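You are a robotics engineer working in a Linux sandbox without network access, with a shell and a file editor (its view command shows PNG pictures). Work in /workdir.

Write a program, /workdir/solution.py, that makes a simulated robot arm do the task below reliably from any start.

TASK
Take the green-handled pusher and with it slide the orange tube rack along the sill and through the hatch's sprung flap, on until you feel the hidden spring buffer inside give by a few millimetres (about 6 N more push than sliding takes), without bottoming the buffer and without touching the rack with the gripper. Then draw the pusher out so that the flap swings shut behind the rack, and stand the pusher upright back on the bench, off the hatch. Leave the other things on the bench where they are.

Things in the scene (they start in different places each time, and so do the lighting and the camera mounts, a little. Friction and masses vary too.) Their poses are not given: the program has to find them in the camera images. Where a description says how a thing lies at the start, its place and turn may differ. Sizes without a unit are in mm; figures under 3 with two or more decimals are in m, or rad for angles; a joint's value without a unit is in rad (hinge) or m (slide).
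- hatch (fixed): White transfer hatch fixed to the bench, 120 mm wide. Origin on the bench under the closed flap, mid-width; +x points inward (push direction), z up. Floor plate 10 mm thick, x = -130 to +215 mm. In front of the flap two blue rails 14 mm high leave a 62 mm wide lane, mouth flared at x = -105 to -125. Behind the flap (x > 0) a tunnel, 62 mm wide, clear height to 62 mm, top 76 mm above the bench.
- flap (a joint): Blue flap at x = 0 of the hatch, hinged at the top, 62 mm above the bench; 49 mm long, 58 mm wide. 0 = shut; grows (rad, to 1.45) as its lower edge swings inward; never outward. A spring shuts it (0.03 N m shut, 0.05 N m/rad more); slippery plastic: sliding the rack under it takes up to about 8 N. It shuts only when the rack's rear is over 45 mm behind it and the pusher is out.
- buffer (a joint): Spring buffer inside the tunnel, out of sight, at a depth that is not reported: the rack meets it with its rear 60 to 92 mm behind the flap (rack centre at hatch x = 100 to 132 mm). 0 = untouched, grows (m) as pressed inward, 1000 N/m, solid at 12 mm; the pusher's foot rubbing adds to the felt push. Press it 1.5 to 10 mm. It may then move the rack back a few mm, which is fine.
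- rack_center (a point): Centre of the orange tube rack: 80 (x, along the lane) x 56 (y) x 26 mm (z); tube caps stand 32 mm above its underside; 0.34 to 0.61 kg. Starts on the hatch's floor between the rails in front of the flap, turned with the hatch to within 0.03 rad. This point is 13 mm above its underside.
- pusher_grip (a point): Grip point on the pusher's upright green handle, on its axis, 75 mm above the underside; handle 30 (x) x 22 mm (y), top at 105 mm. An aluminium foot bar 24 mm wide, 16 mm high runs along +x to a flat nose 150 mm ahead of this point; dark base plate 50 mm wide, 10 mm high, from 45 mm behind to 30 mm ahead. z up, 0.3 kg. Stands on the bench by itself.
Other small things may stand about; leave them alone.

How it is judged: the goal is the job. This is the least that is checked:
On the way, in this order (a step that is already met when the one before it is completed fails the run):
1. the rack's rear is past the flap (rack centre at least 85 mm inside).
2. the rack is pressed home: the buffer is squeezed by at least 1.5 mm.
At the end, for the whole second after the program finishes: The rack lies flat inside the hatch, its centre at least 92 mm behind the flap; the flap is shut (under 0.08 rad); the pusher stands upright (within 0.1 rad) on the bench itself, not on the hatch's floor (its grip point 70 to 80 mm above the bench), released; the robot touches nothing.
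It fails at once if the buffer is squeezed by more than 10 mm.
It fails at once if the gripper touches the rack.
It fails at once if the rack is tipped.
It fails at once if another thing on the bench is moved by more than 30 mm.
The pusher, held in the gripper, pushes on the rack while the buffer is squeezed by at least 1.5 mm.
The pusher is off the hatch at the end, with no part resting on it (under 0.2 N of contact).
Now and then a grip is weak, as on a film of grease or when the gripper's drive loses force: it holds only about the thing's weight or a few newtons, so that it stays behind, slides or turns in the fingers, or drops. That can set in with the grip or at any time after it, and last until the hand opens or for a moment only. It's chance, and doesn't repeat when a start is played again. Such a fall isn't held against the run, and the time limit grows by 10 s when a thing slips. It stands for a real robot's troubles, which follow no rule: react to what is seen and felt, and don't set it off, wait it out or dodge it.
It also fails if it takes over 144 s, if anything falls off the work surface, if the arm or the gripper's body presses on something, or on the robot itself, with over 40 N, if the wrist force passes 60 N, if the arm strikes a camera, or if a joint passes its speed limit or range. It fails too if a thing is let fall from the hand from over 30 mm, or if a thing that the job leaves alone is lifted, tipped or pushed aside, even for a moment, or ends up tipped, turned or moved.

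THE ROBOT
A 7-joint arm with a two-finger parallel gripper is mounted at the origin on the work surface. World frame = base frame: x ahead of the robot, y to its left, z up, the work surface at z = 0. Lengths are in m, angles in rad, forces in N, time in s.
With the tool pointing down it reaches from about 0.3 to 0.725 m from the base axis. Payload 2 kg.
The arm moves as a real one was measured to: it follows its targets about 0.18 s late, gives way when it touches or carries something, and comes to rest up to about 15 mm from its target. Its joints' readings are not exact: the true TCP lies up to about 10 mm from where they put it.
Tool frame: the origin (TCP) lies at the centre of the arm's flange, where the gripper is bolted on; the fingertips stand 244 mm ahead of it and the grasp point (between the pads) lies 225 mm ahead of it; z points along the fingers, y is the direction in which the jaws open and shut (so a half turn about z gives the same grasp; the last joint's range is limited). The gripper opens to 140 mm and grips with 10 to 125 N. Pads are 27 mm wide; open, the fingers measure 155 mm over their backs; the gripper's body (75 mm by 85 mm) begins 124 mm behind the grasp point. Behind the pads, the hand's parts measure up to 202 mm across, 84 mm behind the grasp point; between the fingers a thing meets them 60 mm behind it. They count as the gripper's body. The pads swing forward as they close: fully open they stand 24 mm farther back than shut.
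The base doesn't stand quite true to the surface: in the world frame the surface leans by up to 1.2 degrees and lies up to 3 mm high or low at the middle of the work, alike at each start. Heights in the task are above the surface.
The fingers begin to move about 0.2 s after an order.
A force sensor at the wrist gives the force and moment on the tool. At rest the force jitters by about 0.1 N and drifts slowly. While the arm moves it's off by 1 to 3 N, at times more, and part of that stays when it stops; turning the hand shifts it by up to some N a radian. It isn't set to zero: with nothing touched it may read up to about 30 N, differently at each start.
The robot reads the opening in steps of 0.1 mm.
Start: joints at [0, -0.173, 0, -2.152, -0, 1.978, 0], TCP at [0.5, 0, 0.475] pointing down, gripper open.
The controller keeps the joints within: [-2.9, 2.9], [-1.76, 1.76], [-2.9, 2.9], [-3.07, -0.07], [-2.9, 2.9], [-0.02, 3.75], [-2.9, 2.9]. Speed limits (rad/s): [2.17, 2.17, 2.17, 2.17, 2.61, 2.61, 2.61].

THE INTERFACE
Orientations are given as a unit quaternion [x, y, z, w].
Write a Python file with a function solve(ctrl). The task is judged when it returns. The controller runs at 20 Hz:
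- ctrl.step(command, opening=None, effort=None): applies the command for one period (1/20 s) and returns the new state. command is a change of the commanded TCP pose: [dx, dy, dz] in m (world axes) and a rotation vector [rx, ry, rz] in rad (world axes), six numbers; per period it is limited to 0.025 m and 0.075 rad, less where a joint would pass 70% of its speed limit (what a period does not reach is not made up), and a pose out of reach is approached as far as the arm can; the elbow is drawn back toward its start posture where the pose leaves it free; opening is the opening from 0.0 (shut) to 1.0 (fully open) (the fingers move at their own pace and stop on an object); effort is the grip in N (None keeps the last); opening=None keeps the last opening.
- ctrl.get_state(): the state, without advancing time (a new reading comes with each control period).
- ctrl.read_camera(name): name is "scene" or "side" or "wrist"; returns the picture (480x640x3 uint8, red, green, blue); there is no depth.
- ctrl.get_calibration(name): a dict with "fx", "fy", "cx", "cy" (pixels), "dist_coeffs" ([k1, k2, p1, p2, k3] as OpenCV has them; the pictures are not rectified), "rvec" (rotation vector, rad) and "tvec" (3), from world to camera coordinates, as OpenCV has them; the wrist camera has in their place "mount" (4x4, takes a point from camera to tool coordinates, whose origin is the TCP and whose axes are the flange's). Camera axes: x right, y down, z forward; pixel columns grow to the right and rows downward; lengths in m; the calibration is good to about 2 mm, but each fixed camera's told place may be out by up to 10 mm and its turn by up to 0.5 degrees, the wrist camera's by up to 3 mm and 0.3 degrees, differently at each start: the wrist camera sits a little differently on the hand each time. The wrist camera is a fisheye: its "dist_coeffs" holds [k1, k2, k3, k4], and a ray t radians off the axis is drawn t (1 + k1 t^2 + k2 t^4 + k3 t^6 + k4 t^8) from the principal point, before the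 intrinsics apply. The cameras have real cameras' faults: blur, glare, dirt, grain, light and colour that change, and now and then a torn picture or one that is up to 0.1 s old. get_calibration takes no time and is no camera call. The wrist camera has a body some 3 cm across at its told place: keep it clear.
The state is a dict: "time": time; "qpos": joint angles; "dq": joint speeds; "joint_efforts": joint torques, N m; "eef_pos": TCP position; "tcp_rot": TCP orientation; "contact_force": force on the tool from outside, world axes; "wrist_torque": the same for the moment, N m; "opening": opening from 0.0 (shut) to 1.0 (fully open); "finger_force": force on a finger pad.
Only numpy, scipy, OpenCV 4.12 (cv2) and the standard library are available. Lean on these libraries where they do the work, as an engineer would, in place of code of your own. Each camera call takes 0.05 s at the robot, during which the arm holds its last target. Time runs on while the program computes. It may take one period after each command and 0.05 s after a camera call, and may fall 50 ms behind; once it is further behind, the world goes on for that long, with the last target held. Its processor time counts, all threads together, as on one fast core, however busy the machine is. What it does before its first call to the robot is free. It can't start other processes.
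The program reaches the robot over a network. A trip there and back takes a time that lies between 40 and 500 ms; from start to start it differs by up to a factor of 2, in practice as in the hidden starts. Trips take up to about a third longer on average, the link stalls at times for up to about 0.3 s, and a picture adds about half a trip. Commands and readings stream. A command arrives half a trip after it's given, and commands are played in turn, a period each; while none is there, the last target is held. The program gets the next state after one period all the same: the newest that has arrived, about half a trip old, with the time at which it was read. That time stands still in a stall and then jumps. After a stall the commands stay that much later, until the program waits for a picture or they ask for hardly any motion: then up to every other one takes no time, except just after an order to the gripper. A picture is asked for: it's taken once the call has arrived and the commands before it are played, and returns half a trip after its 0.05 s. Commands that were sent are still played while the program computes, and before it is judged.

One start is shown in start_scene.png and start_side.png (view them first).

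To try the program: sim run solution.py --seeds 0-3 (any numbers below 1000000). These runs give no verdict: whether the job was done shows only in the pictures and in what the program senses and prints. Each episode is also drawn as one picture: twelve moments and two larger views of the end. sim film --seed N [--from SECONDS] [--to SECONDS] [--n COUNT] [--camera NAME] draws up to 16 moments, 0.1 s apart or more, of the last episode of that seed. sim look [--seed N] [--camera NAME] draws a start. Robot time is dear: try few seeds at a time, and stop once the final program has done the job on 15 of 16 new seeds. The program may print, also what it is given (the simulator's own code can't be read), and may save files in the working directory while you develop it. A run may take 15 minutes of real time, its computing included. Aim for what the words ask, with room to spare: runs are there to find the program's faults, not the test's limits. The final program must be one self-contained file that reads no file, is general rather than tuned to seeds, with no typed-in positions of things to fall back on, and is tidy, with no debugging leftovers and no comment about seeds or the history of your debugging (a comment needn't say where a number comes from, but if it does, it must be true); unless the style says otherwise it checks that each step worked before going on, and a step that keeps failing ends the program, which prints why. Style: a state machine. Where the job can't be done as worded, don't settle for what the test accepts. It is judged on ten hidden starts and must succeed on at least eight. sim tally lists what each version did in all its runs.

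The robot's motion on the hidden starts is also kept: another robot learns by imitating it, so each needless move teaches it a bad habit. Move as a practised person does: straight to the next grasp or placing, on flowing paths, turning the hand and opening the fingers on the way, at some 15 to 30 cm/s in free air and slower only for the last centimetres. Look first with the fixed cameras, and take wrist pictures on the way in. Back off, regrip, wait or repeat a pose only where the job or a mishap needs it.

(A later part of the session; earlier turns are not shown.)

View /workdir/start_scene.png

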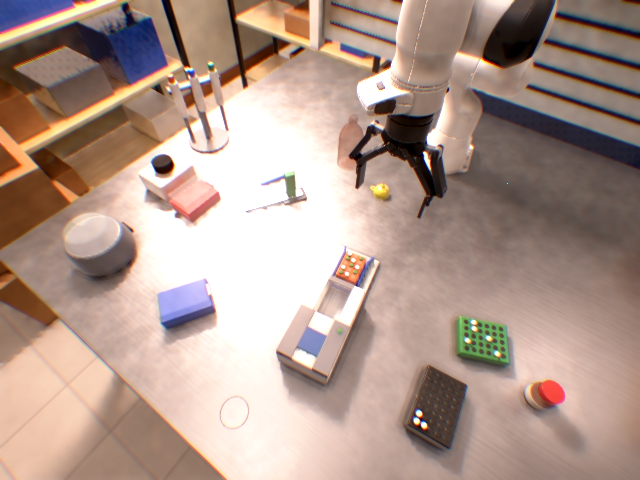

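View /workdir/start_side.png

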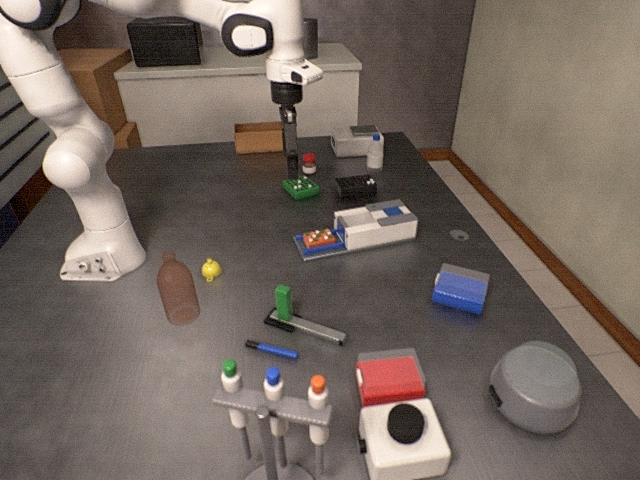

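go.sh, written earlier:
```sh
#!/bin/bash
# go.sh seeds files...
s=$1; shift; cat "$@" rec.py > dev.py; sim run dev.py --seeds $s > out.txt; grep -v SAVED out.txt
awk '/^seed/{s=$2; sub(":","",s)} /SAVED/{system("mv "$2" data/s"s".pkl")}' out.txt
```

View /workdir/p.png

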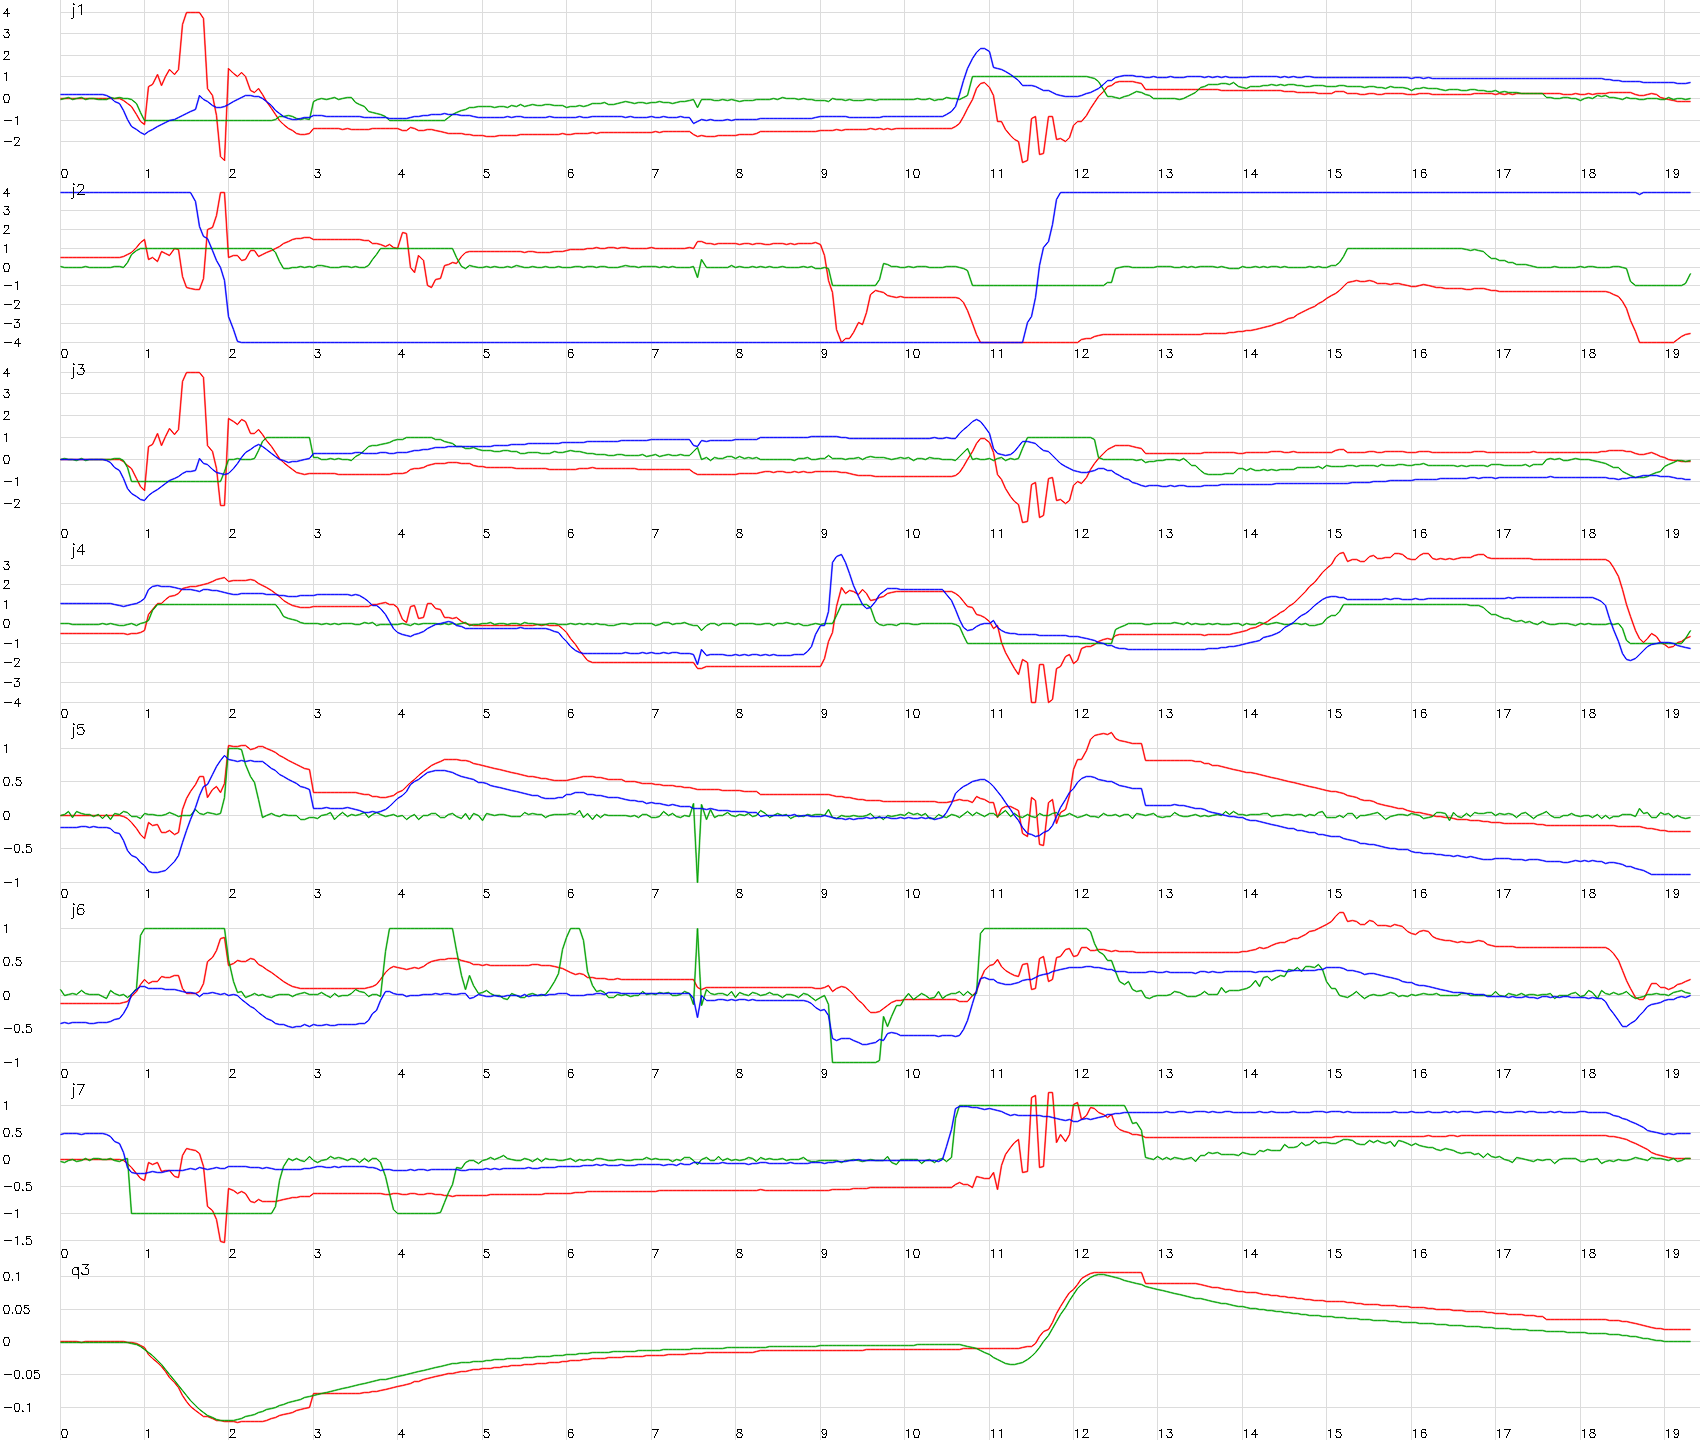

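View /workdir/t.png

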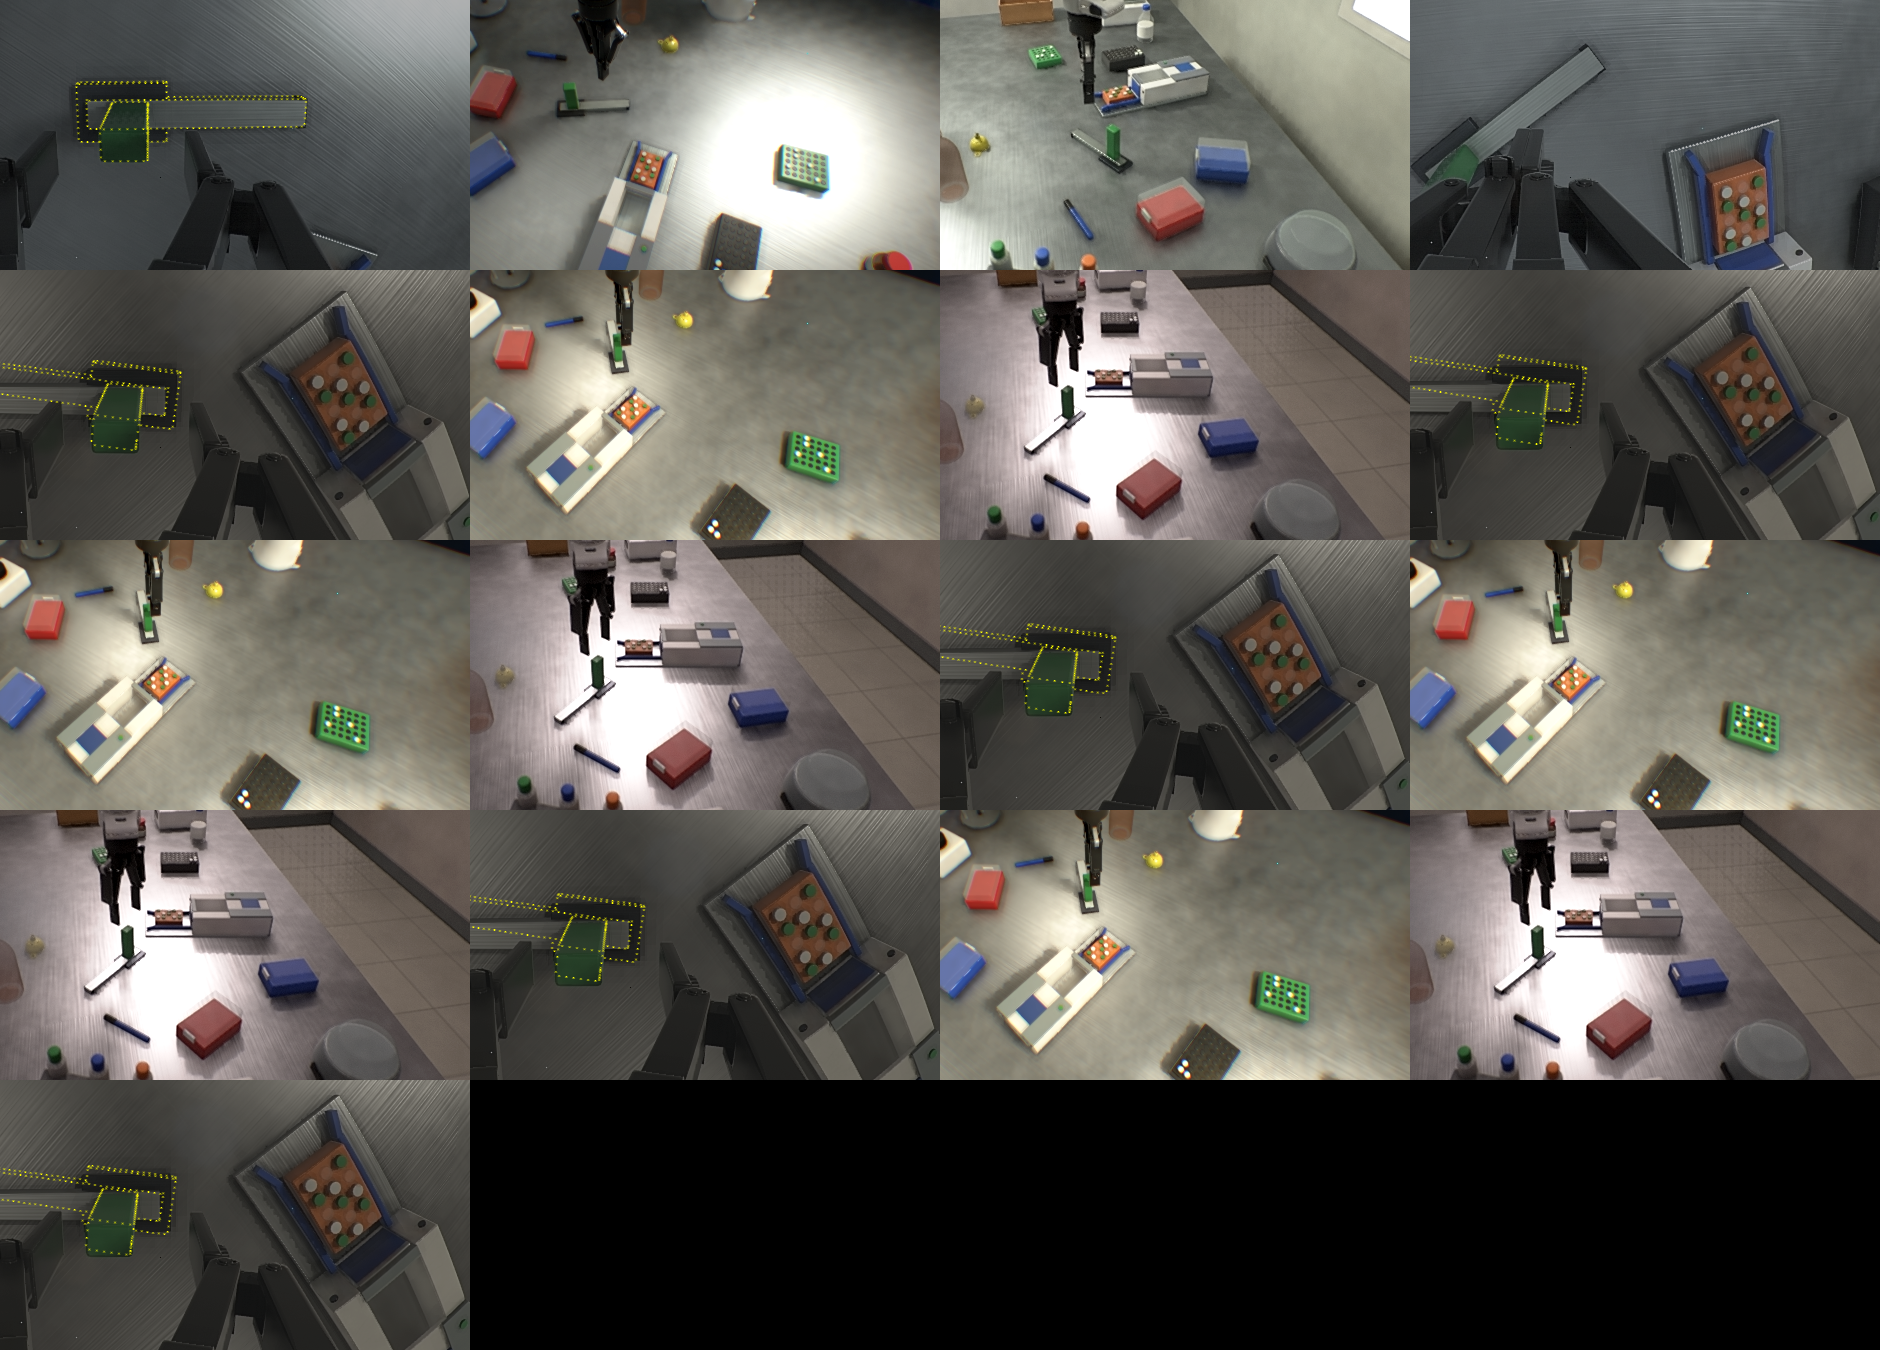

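```bash
cd /workdir; cp data/s2.pkl data/s9002.pkl; cp data/s1.pkl data/s9003.pkl; python3 - <<'E'
s=open('job.py').read()
s=s.replace("best_fit(PUSHER, view, [self.pusher], (0.015, 0.015, 0.008, 0.012, 0.012, 0.06), (30, 16, 8, 5, 3))","sight_pusher(view, self.pusher, self.home is not None)")
s=s.replace("best_fit(PUSHER, view, [self.pusher], (0.015, 0.015, 0.008, 0.03, 0.03, 0.06), (30, 16, 8, 5, 3))","sight_pusher(view, self.pusher, False)")
s=s.replace('''def sight_hatch''','''HANDLE = Shape(PUSHER_BOXES[:1])


def sight_pusher(view, rough, disturbed):
    """The free pusher's pose from a wrist picture, and the score. A disturbed one may lean on something."""
    level = level_pose(rough[:3, 3], yaw_of(rough))
    span = 0.6 if disturbed else 0.16
    guesses = []
    for pitch in (0, -0.1, -0.22) if disturbed else (0,):
        lean = pose(rotvec=(0, pitch, 0))
        handle = fit(HANDLE, [view], level @ lean, (0.02, 0.02, 1e-3, 1e-3, 1e-3, 1e-3), (40, 24, 12, 5))
        turned = [level_pose(handle[:3, 3], yaw_of(level) + turn) @ lean for turn in np.arange(-span, span, 0.015)]
        guesses += [handle] + sorted(turned, key=lambda place: -edge_score(PUSHER_OUTLINE, [view], place))[:2]
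    tilt = 0.06 if disturbed else 0.01
    return best_fit(PUSHER, view, guesses, (0.006, 0.006, 0.008, tilt, tilt, 0.04), (10, 6, 4, 3))


def sight_hatch''')
s=s.replace('''        views = self.arm.fixed_views()
''','''        here = self.arm.target
        if here[2, 3] < CARRY_HEIGHT - 20 * MM:
            self.arm.follow(self.arm.path((level_pose((*here[:2, 3], CARRY_HEIGHT), yaw_of(here)), 0.2)))
        views = self.arm.fixed_views()
''')
s=s.replace("        self.seat = level_pose((0, 0, 0), np.copysign(np.pi / 2, -turn_to_lane(self.pusher, self.lane(MOUTH_DEPTH))))","        if self.home is None:\n            turn = turn_to_lane(self.pusher, self.lane(MOUTH_DEPTH))\n            self.seat = level_pose((0, 0, 0), np.copysign(np.pi / 2, -turn))")
s=s.replace('''        self.arm.follow(self.arm.pause(1)); self.arm.fixed_views(); self.arm.wrist_view()
        return None''','''        """Sets down a pusher that has shifted in the fingers, or looks afresh for one that has left them."""
        arm = self.arm
        here = arm.hand @ self.held
        resting = level_pose((*here[:2, 3], self.hatch[2, 3] + FLOOR_HEIGHT * self.in_lane()), yaw_of(here))
        hanging = arm.force[2]
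        for target in self.carrying((resting, 0.05)):
            if arm.width < HANDLE_WIDTH / 2 or arm.force[2] - hanging > 2 * PUSHER_WEIGHT:
                break
            arm.step(target, UP)
        between_fingers = arm.width > HANDLE_WIDTH / 2
        if not self.let_go():
            return self.after("the fingers did not open", self.recover)
        self.pusher = resting
        return self.sight_pusher if between_fingers else self.survey''')
s=s.replace("NOSE = 150 * MM\n","NOSE = 150 * MM\nFLOOR_HEIGHT = 10 * MM\n")
open('job.py','w').write(s)
E
sed -i 's/ims.append(im\[130:400,170:\])/ims.append(im[130:400]) if p[0]=="wrist" else 0/; s/off.sheet(ims,4)/off.sheet(ims,2 if len(ims)<=12 else 4)/' an.py
./go.sh 1-2 vis.py job.py; python3 an.py 1 2
```

View /workdir/p.png

View /workdir/t.png

```text
seed 1: ran (31.3 s, 0.52 s of it while the program computed)
  peaks (forces smoothed over 0.04 s; joint_speed as a share of its limit): {'wrist_N': 8.68, 'joint_speed': 0.52}
  printed:
    0.0 survey
    1.1 approach
    3.1 sight_pusher
      sight [ 0.0054 -0.0036  0.001  -0.0105 -0.0005  0.002 ] [ 0.6077 -0.2269  0.001   0.0054  0.009   2.1632] 0.7116314334015864
    4.1 grasp
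      grasp [-0.0015  0.0039 -0.0001 -0.0047 -0.0026 -0.0023] 0.029400000000000003 30.771182477474213
    6.2 bring
    9.2 align
      hold [-0.0037  0.0012 -0.0059  0.0201 -0.0006 -0.0054] [-0.0037  0.0051 -0.006   0.0154 -0.0007 -0.0054] 0.6668752278832344
      hatch [ 0.013   0.0087 -0.0018 -0.0027 -0.0028  0.0347] [ 0.7313  0.0407 -0.0018 -0.0031 -0.0023  0.1875] [-0.0567  0.0026  0.023   0.     -0.      0.0009] 0.6993109675030941
    10.3 push
      press 0.06988814629915834 6.449505960186272 1.759958049429317
    19.2 withdraw
      hold [-0.0002 -0.0003 -0.0016  0.0035  0.0003 -0.0012] [-0.004   0.0048 -0.0076  0.0189 -0.0004 -0.0066] 0.6485141161905377
    21.9 put_back
      placed [-0.001  -0.0034 -0.0068 -0.0167  0.0045  0.0129]
    26.8 release
      final [-0.003  -0.0048 -0.0021 -0.0102  0.0087  0.017 ] 0.7605442087567444
seed 2: ran (32.77 s, 0.53 s of it while the program computed)
  peaks (forces smoothed over 0.04 s; joint_speed as a share of its limit): {'wrist_N': 8.98, 'joint_speed': 0.38}
  printed:
    0.0 survey
    1.4 approach
    3.0 sight_pusher
      sight [ 0.0023 -0.0218 -0.0027 -0.0081  0.0083  0.0006] [ 0.511  -0.1942 -0.0027  0.0003 -0.0116 -2.397 ] 0.6824311541013421
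    4.1 grasp
      grasp [ 0.0029 -0.003  -0.0038 -0.0032  0.0053  0.0083] 0.029400000000000003 33.54670822620392
    6.2 bring
    9.6 align
      hold [ 0.0009 -0.0016  0.0009  0.0003  0.0005  0.0074] [ 0.0009 -0.0046 -0.0028 -0.0029  0.0006  0.0074] 0.5720153284614977
      hatch [ 0.0079 -0.0119 -0.0001 -0.0009  0.0002  0.0108] [ 0.7083 -0.0649 -0.0001 -0.0011  0.0001 -0.161 ] [-0.0627  0.0019  0.023   0.     -0.     -0.0086] 0.7183016706637887
    10.7 push
      press 0.08096288215145966 6.120377442136377 1.502803152920592
    20.2 withdraw
      hold [ 0.     -0.0002  0.0006  0.0003 -0.0001  0.0007] [ 0.0009 -0.0049 -0.0022 -0.0026  0.0005  0.0081] 0.6048488860928249
    23.3 put_back
      placed [-0.0039 -0.0006  0.0019 -0.0105  0.0073  0.0137]
    28.0 release
      final [-0.0034 -0.0036  0.0008 -0.0104  0.0097  0.0046] 0.7355571366991359
seed 1 drawn, picture: /workdir/pics/film_31_1.png
seed 2 drawn, picture: /workdir/pics/film_31_2.png
2 run
```

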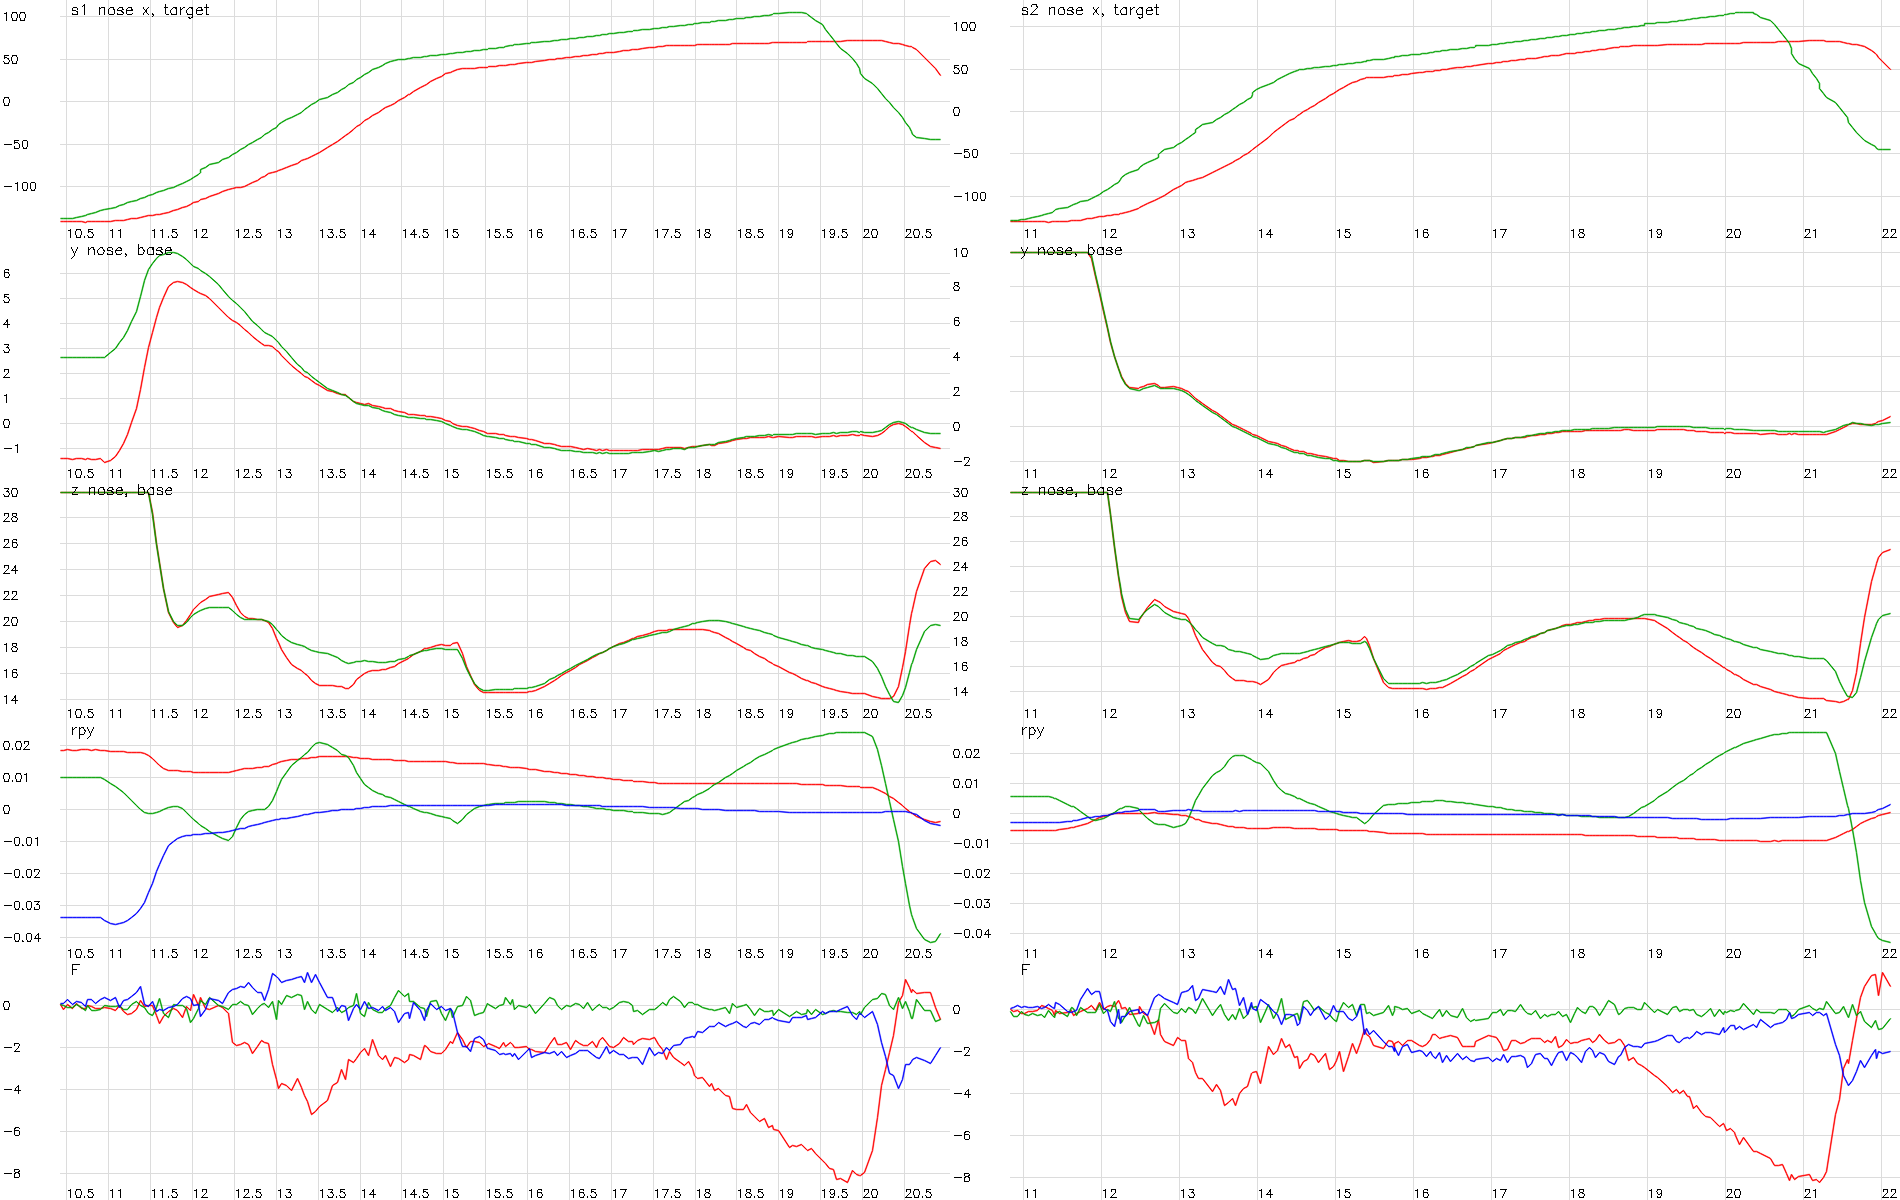

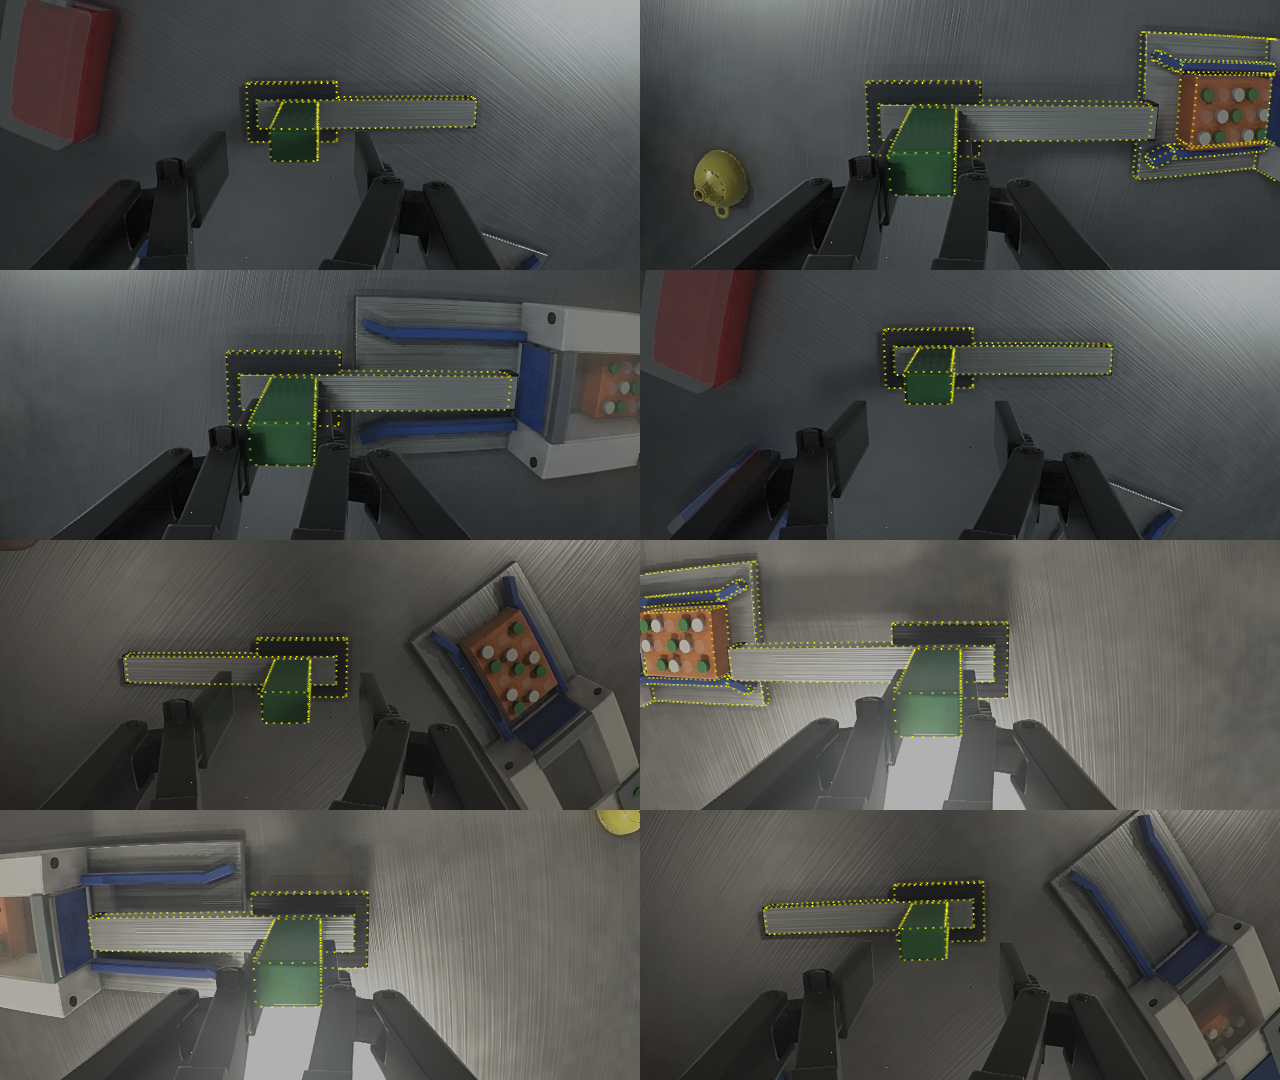

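```bash
cd /workdir; cat > a3.py <<'E'
exec(open('vis.py').read()+open('job.py').read()); import off
np.set_printoptions(precision=4,suppress=True,linewidth=160)
ims=[]
for s in (1,2):
  log,pics,N=off.load(s)
  for i in (3,4):
    p=pics[i];T=off.tool_of(p[4]);v=View(p[2],p[3],T);seat=level_pose((0,0,0),np.pi/2*(1 if s==1 else -1));E=T@HAND@seat
    g=E@pose((0,.004 if s==1 else -.004,0))
    for x,z,r in((0,0,(16,8,5,3)),(-.003,0,(5,3)),(-.003,0.002,(5,3,3)),(0,0,(8,5,3))):
        f=fit(PUSHER,[v],g@pose((x,0,z)),(0.003, 0.005, 0.004, 0.03, 0.005, 0.01),r);print(s,i,to_vector(inv(E)@f),edge_score(PUSHER,[v],f))
        if z>0: ims.append(off.draw(v,[(PUSHER,f)],(320,140),3))
off.sheet(ims,2)
E
python3 a3.py
```

View /workdir/t.png

```text
1 3 [-0.0037  0.0051 -0.006   0.0156 -0.0007 -0.0054] 0.6668670959845974
1 3 [-0.0038  0.005  -0.0059  0.0166 -0.0012 -0.0032] 0.6619174962555561
1 3 [-0.0037  0.0054 -0.0046  0.0195 -0.0023 -0.0028] 0.6653972073781266
1 3 [-0.0037  0.0051 -0.006   0.0157 -0.0007 -0.0054] 0.6668626409826193
1 4 [-0.0037  0.0052 -0.0056  0.0151 -0.0005 -0.0049] 0.66338453070246
1 4 [-0.0039  0.005  -0.0062  0.0156 -0.0002 -0.0048] 0.6551389767636216
1 4 [-0.0037  0.0055 -0.0046  0.0192 -0.0017 -0.0036] 0.6659674376212221
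1 4 [-0.0037  0.0052 -0.0055  0.0151 -0.0005 -0.0045] 0.6641008981716373
2 3 [ 0.0008 -0.0049 -0.0018 -0.0006  0.0013  0.0075] 0.5705483707399892
2 3 [-0.0005 -0.0042 -0.0044 -0.0068 -0.0001  0.0073] 0.5736666235675609
2 3 [-0.0016 -0.0057  0.0015 -0.0109 -0.0005  0.0054] 0.48669797779695445
2 3 [ 0.0008 -0.0049 -0.0018 -0.0006  0.0013  0.0074] 0.570604567359198
2 4 [ 0.0008 -0.0049 -0.0017 -0.001   0.0002  0.0071] 0.6087493132474829
2 4 [-0.0039 -0.0049 -0.0024 -0.0094 -0.0003  0.0079] 0.5014293659513358
2 4 [-0.0032 -0.0058  0.0019 -0.0115 -0.0008  0.0056] 0.49376227325722444
2 4 [ 0.0008 -0.0049 -0.0017 -0.0012  0.0003  0.0072] 0.6079240431631565
```

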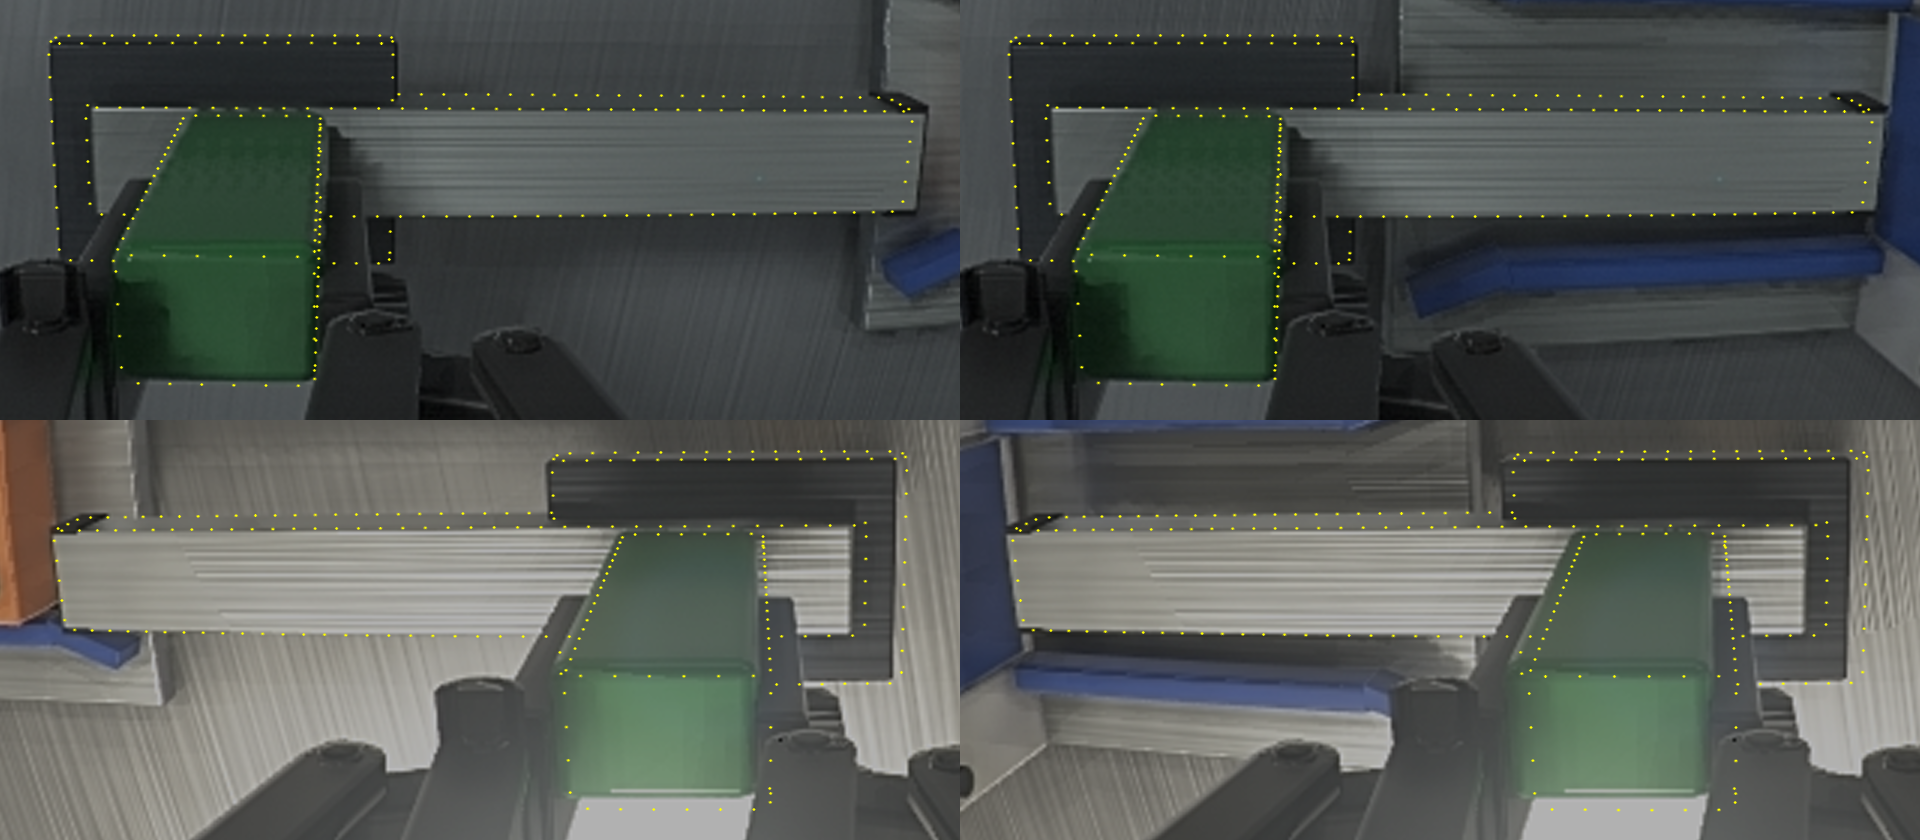

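```bash
cd /workdir; python3 - <<'E'
s=open('vis.py').read()
s=s.replace("spacing=5 * MM, screens","density=2.0, screens").replace("count = max(1, round(2 * half[axis] / spacing))","count = max(1, round(density * np.sqrt(2 * half[axis] / MM)))  # short edges need a say too")
s=s.replace("Shape(PUSHER_BOXES, 12 * MM)","Shape(PUSHER_BOXES, density=1.0)")
s=s.replace("""        visible = self.cast(origin, self.points - origin, 0.2 * MM)[0] > 1
""","""        sights = self.points - origin
        broadside = norm(np.cross(self.directions, sights), axis=1) / norm(sights, axis=1) > 0.55
        thinned = broadside | (np.arange(len(sights)) % 3 == 0)
        visible = thinned & (self.cast(origin, sights, 0.2 * MM)[0] > 1)
""").replace("max(reach / 6, 0.5)","max(reach / 5, 1.0)")
open('vis.py','w').write(s)
s=open('job.py').read()
s=s.replace("Shape(PUSHER_BOXES[1:2], 20 * MM)","Shape(PUSHER_BOXES[1:2])")
open('job.py','w').write(s)
E
cat > a3.py <<'E'
exec(open('vis.py').read()+open('job.py').read()); import off
np.set_printoptions(precision=4,suppress=True,linewidth=160)
VV=[]
for s in (1,2):
  log,pics,N=off.load(s)
  for i in (2,3,4,5):
    p=pics[i];T=off.tool_of(p[4]);v=View(p[2],p[3],T)
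    VV.append((v,[n[3] for n in N if n[0]=='p' and n[1]==i][0],T@HAND@level_pose((0,0,0),np.pi/2*(1 if s==1 else -1)) if i in(3,4) else np.eye(4)))
def pb(p): return Shape([box(GREEN,(-p['hx'],p['hx']),(-p['hy'],p['hy']),(16,p['t'])),box(LIGHT,(p['r'],150),(-p['w'],p['w']),(p['z'],16)),box(DARK,(p['b0'],p['b1']),(-p['bw'],p['bw']),(0,10))])
def sc(p,pr=False):
    sh=pb(p);r=[]
    for v,P,E in VV:
        h=fit(sh,[v],P,(.005,.005,.006,.03,.01,.02),(10,6,4,3));r.append(np.tanh(edge_response(v,*sh.edges(v,h)[1:],np.arange(1))/.4).mean())
        if pr: print(to_vector(inv(E)@h))
    return np.mean(r)
p=dict(hx=14.5,hy=10.3,t=105,r=-36,w=12,z=1.5,b0=-45,b1=30,bw=25);sc(p,1)
for st in (.4,.2):
    for k in p:
        c=p[k]+st*np.arange(-3,4);v=np.array([sc({**p,k:x}) for x in c]);p[k]=round(float(c[v.argmax()]),2)
    print(p)
sc(p,1)
E
OMP_NUM_THREADS=1 python3 a3.py
```

```text
[ 0.6076 -0.2272  0.002   0.0054  0.0116  2.162 ]
[-0.0028  0.0059 -0.0029  0.0138 -0.0158 -0.0027]
[-0.0027  0.006  -0.0026  0.0124 -0.0157 -0.0026]
[ 0.6046 -0.2319 -0.0001  0.0124  0.0077  2.1777]
[ 0.5103 -0.194  -0.0002  0.0081 -0.0197 -2.3992]
[ 0.0006 -0.0049 -0.0016  0.0007  0.0032  0.0091]
[ 0.0007 -0.0049 -0.0018 -0.0011  0.0009  0.008 ]
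[ 0.5073 -0.1979 -0.0007  0.0057 -0.0217 -2.3943]
{'hx': 14.1, 'hy': 9.9, 't': 104.2, 'r': -35.2, 'w': 11.6, 'z': 0.3, 'b0': -45.4, 'b1': 30.0, 'bw': 25.0}
{'hx': 14.3, 'hy': 9.7, 't': 104.8, 'r': -35.4, 'w': 11.8, 'z': -0.3, 'b0': -45.2, 'b1': 29.8, 'bw': 25.0}
[ 0.6074 -0.2272  0.0025  0.0049  0.0119  2.1605]
[-0.0027  0.0062 -0.0022  0.0135 -0.0134 -0.0042]
[-0.0027  0.0063 -0.0018  0.0134 -0.0136 -0.0041]
[ 0.6044 -0.2321  0.      0.0244  0.0066  2.1767]
[ 0.5101 -0.1937  0.0004  0.001  -0.0187 -2.3969]
[ 0.0005 -0.005  -0.0013 -0.0063  0.0028  0.0089]
[ 0.0005 -0.0051 -0.0011 -0.0064  0.0029  0.0089]
[ 0.5071 -0.1977 -0.     -0.0019 -0.0203 -2.3926]
```

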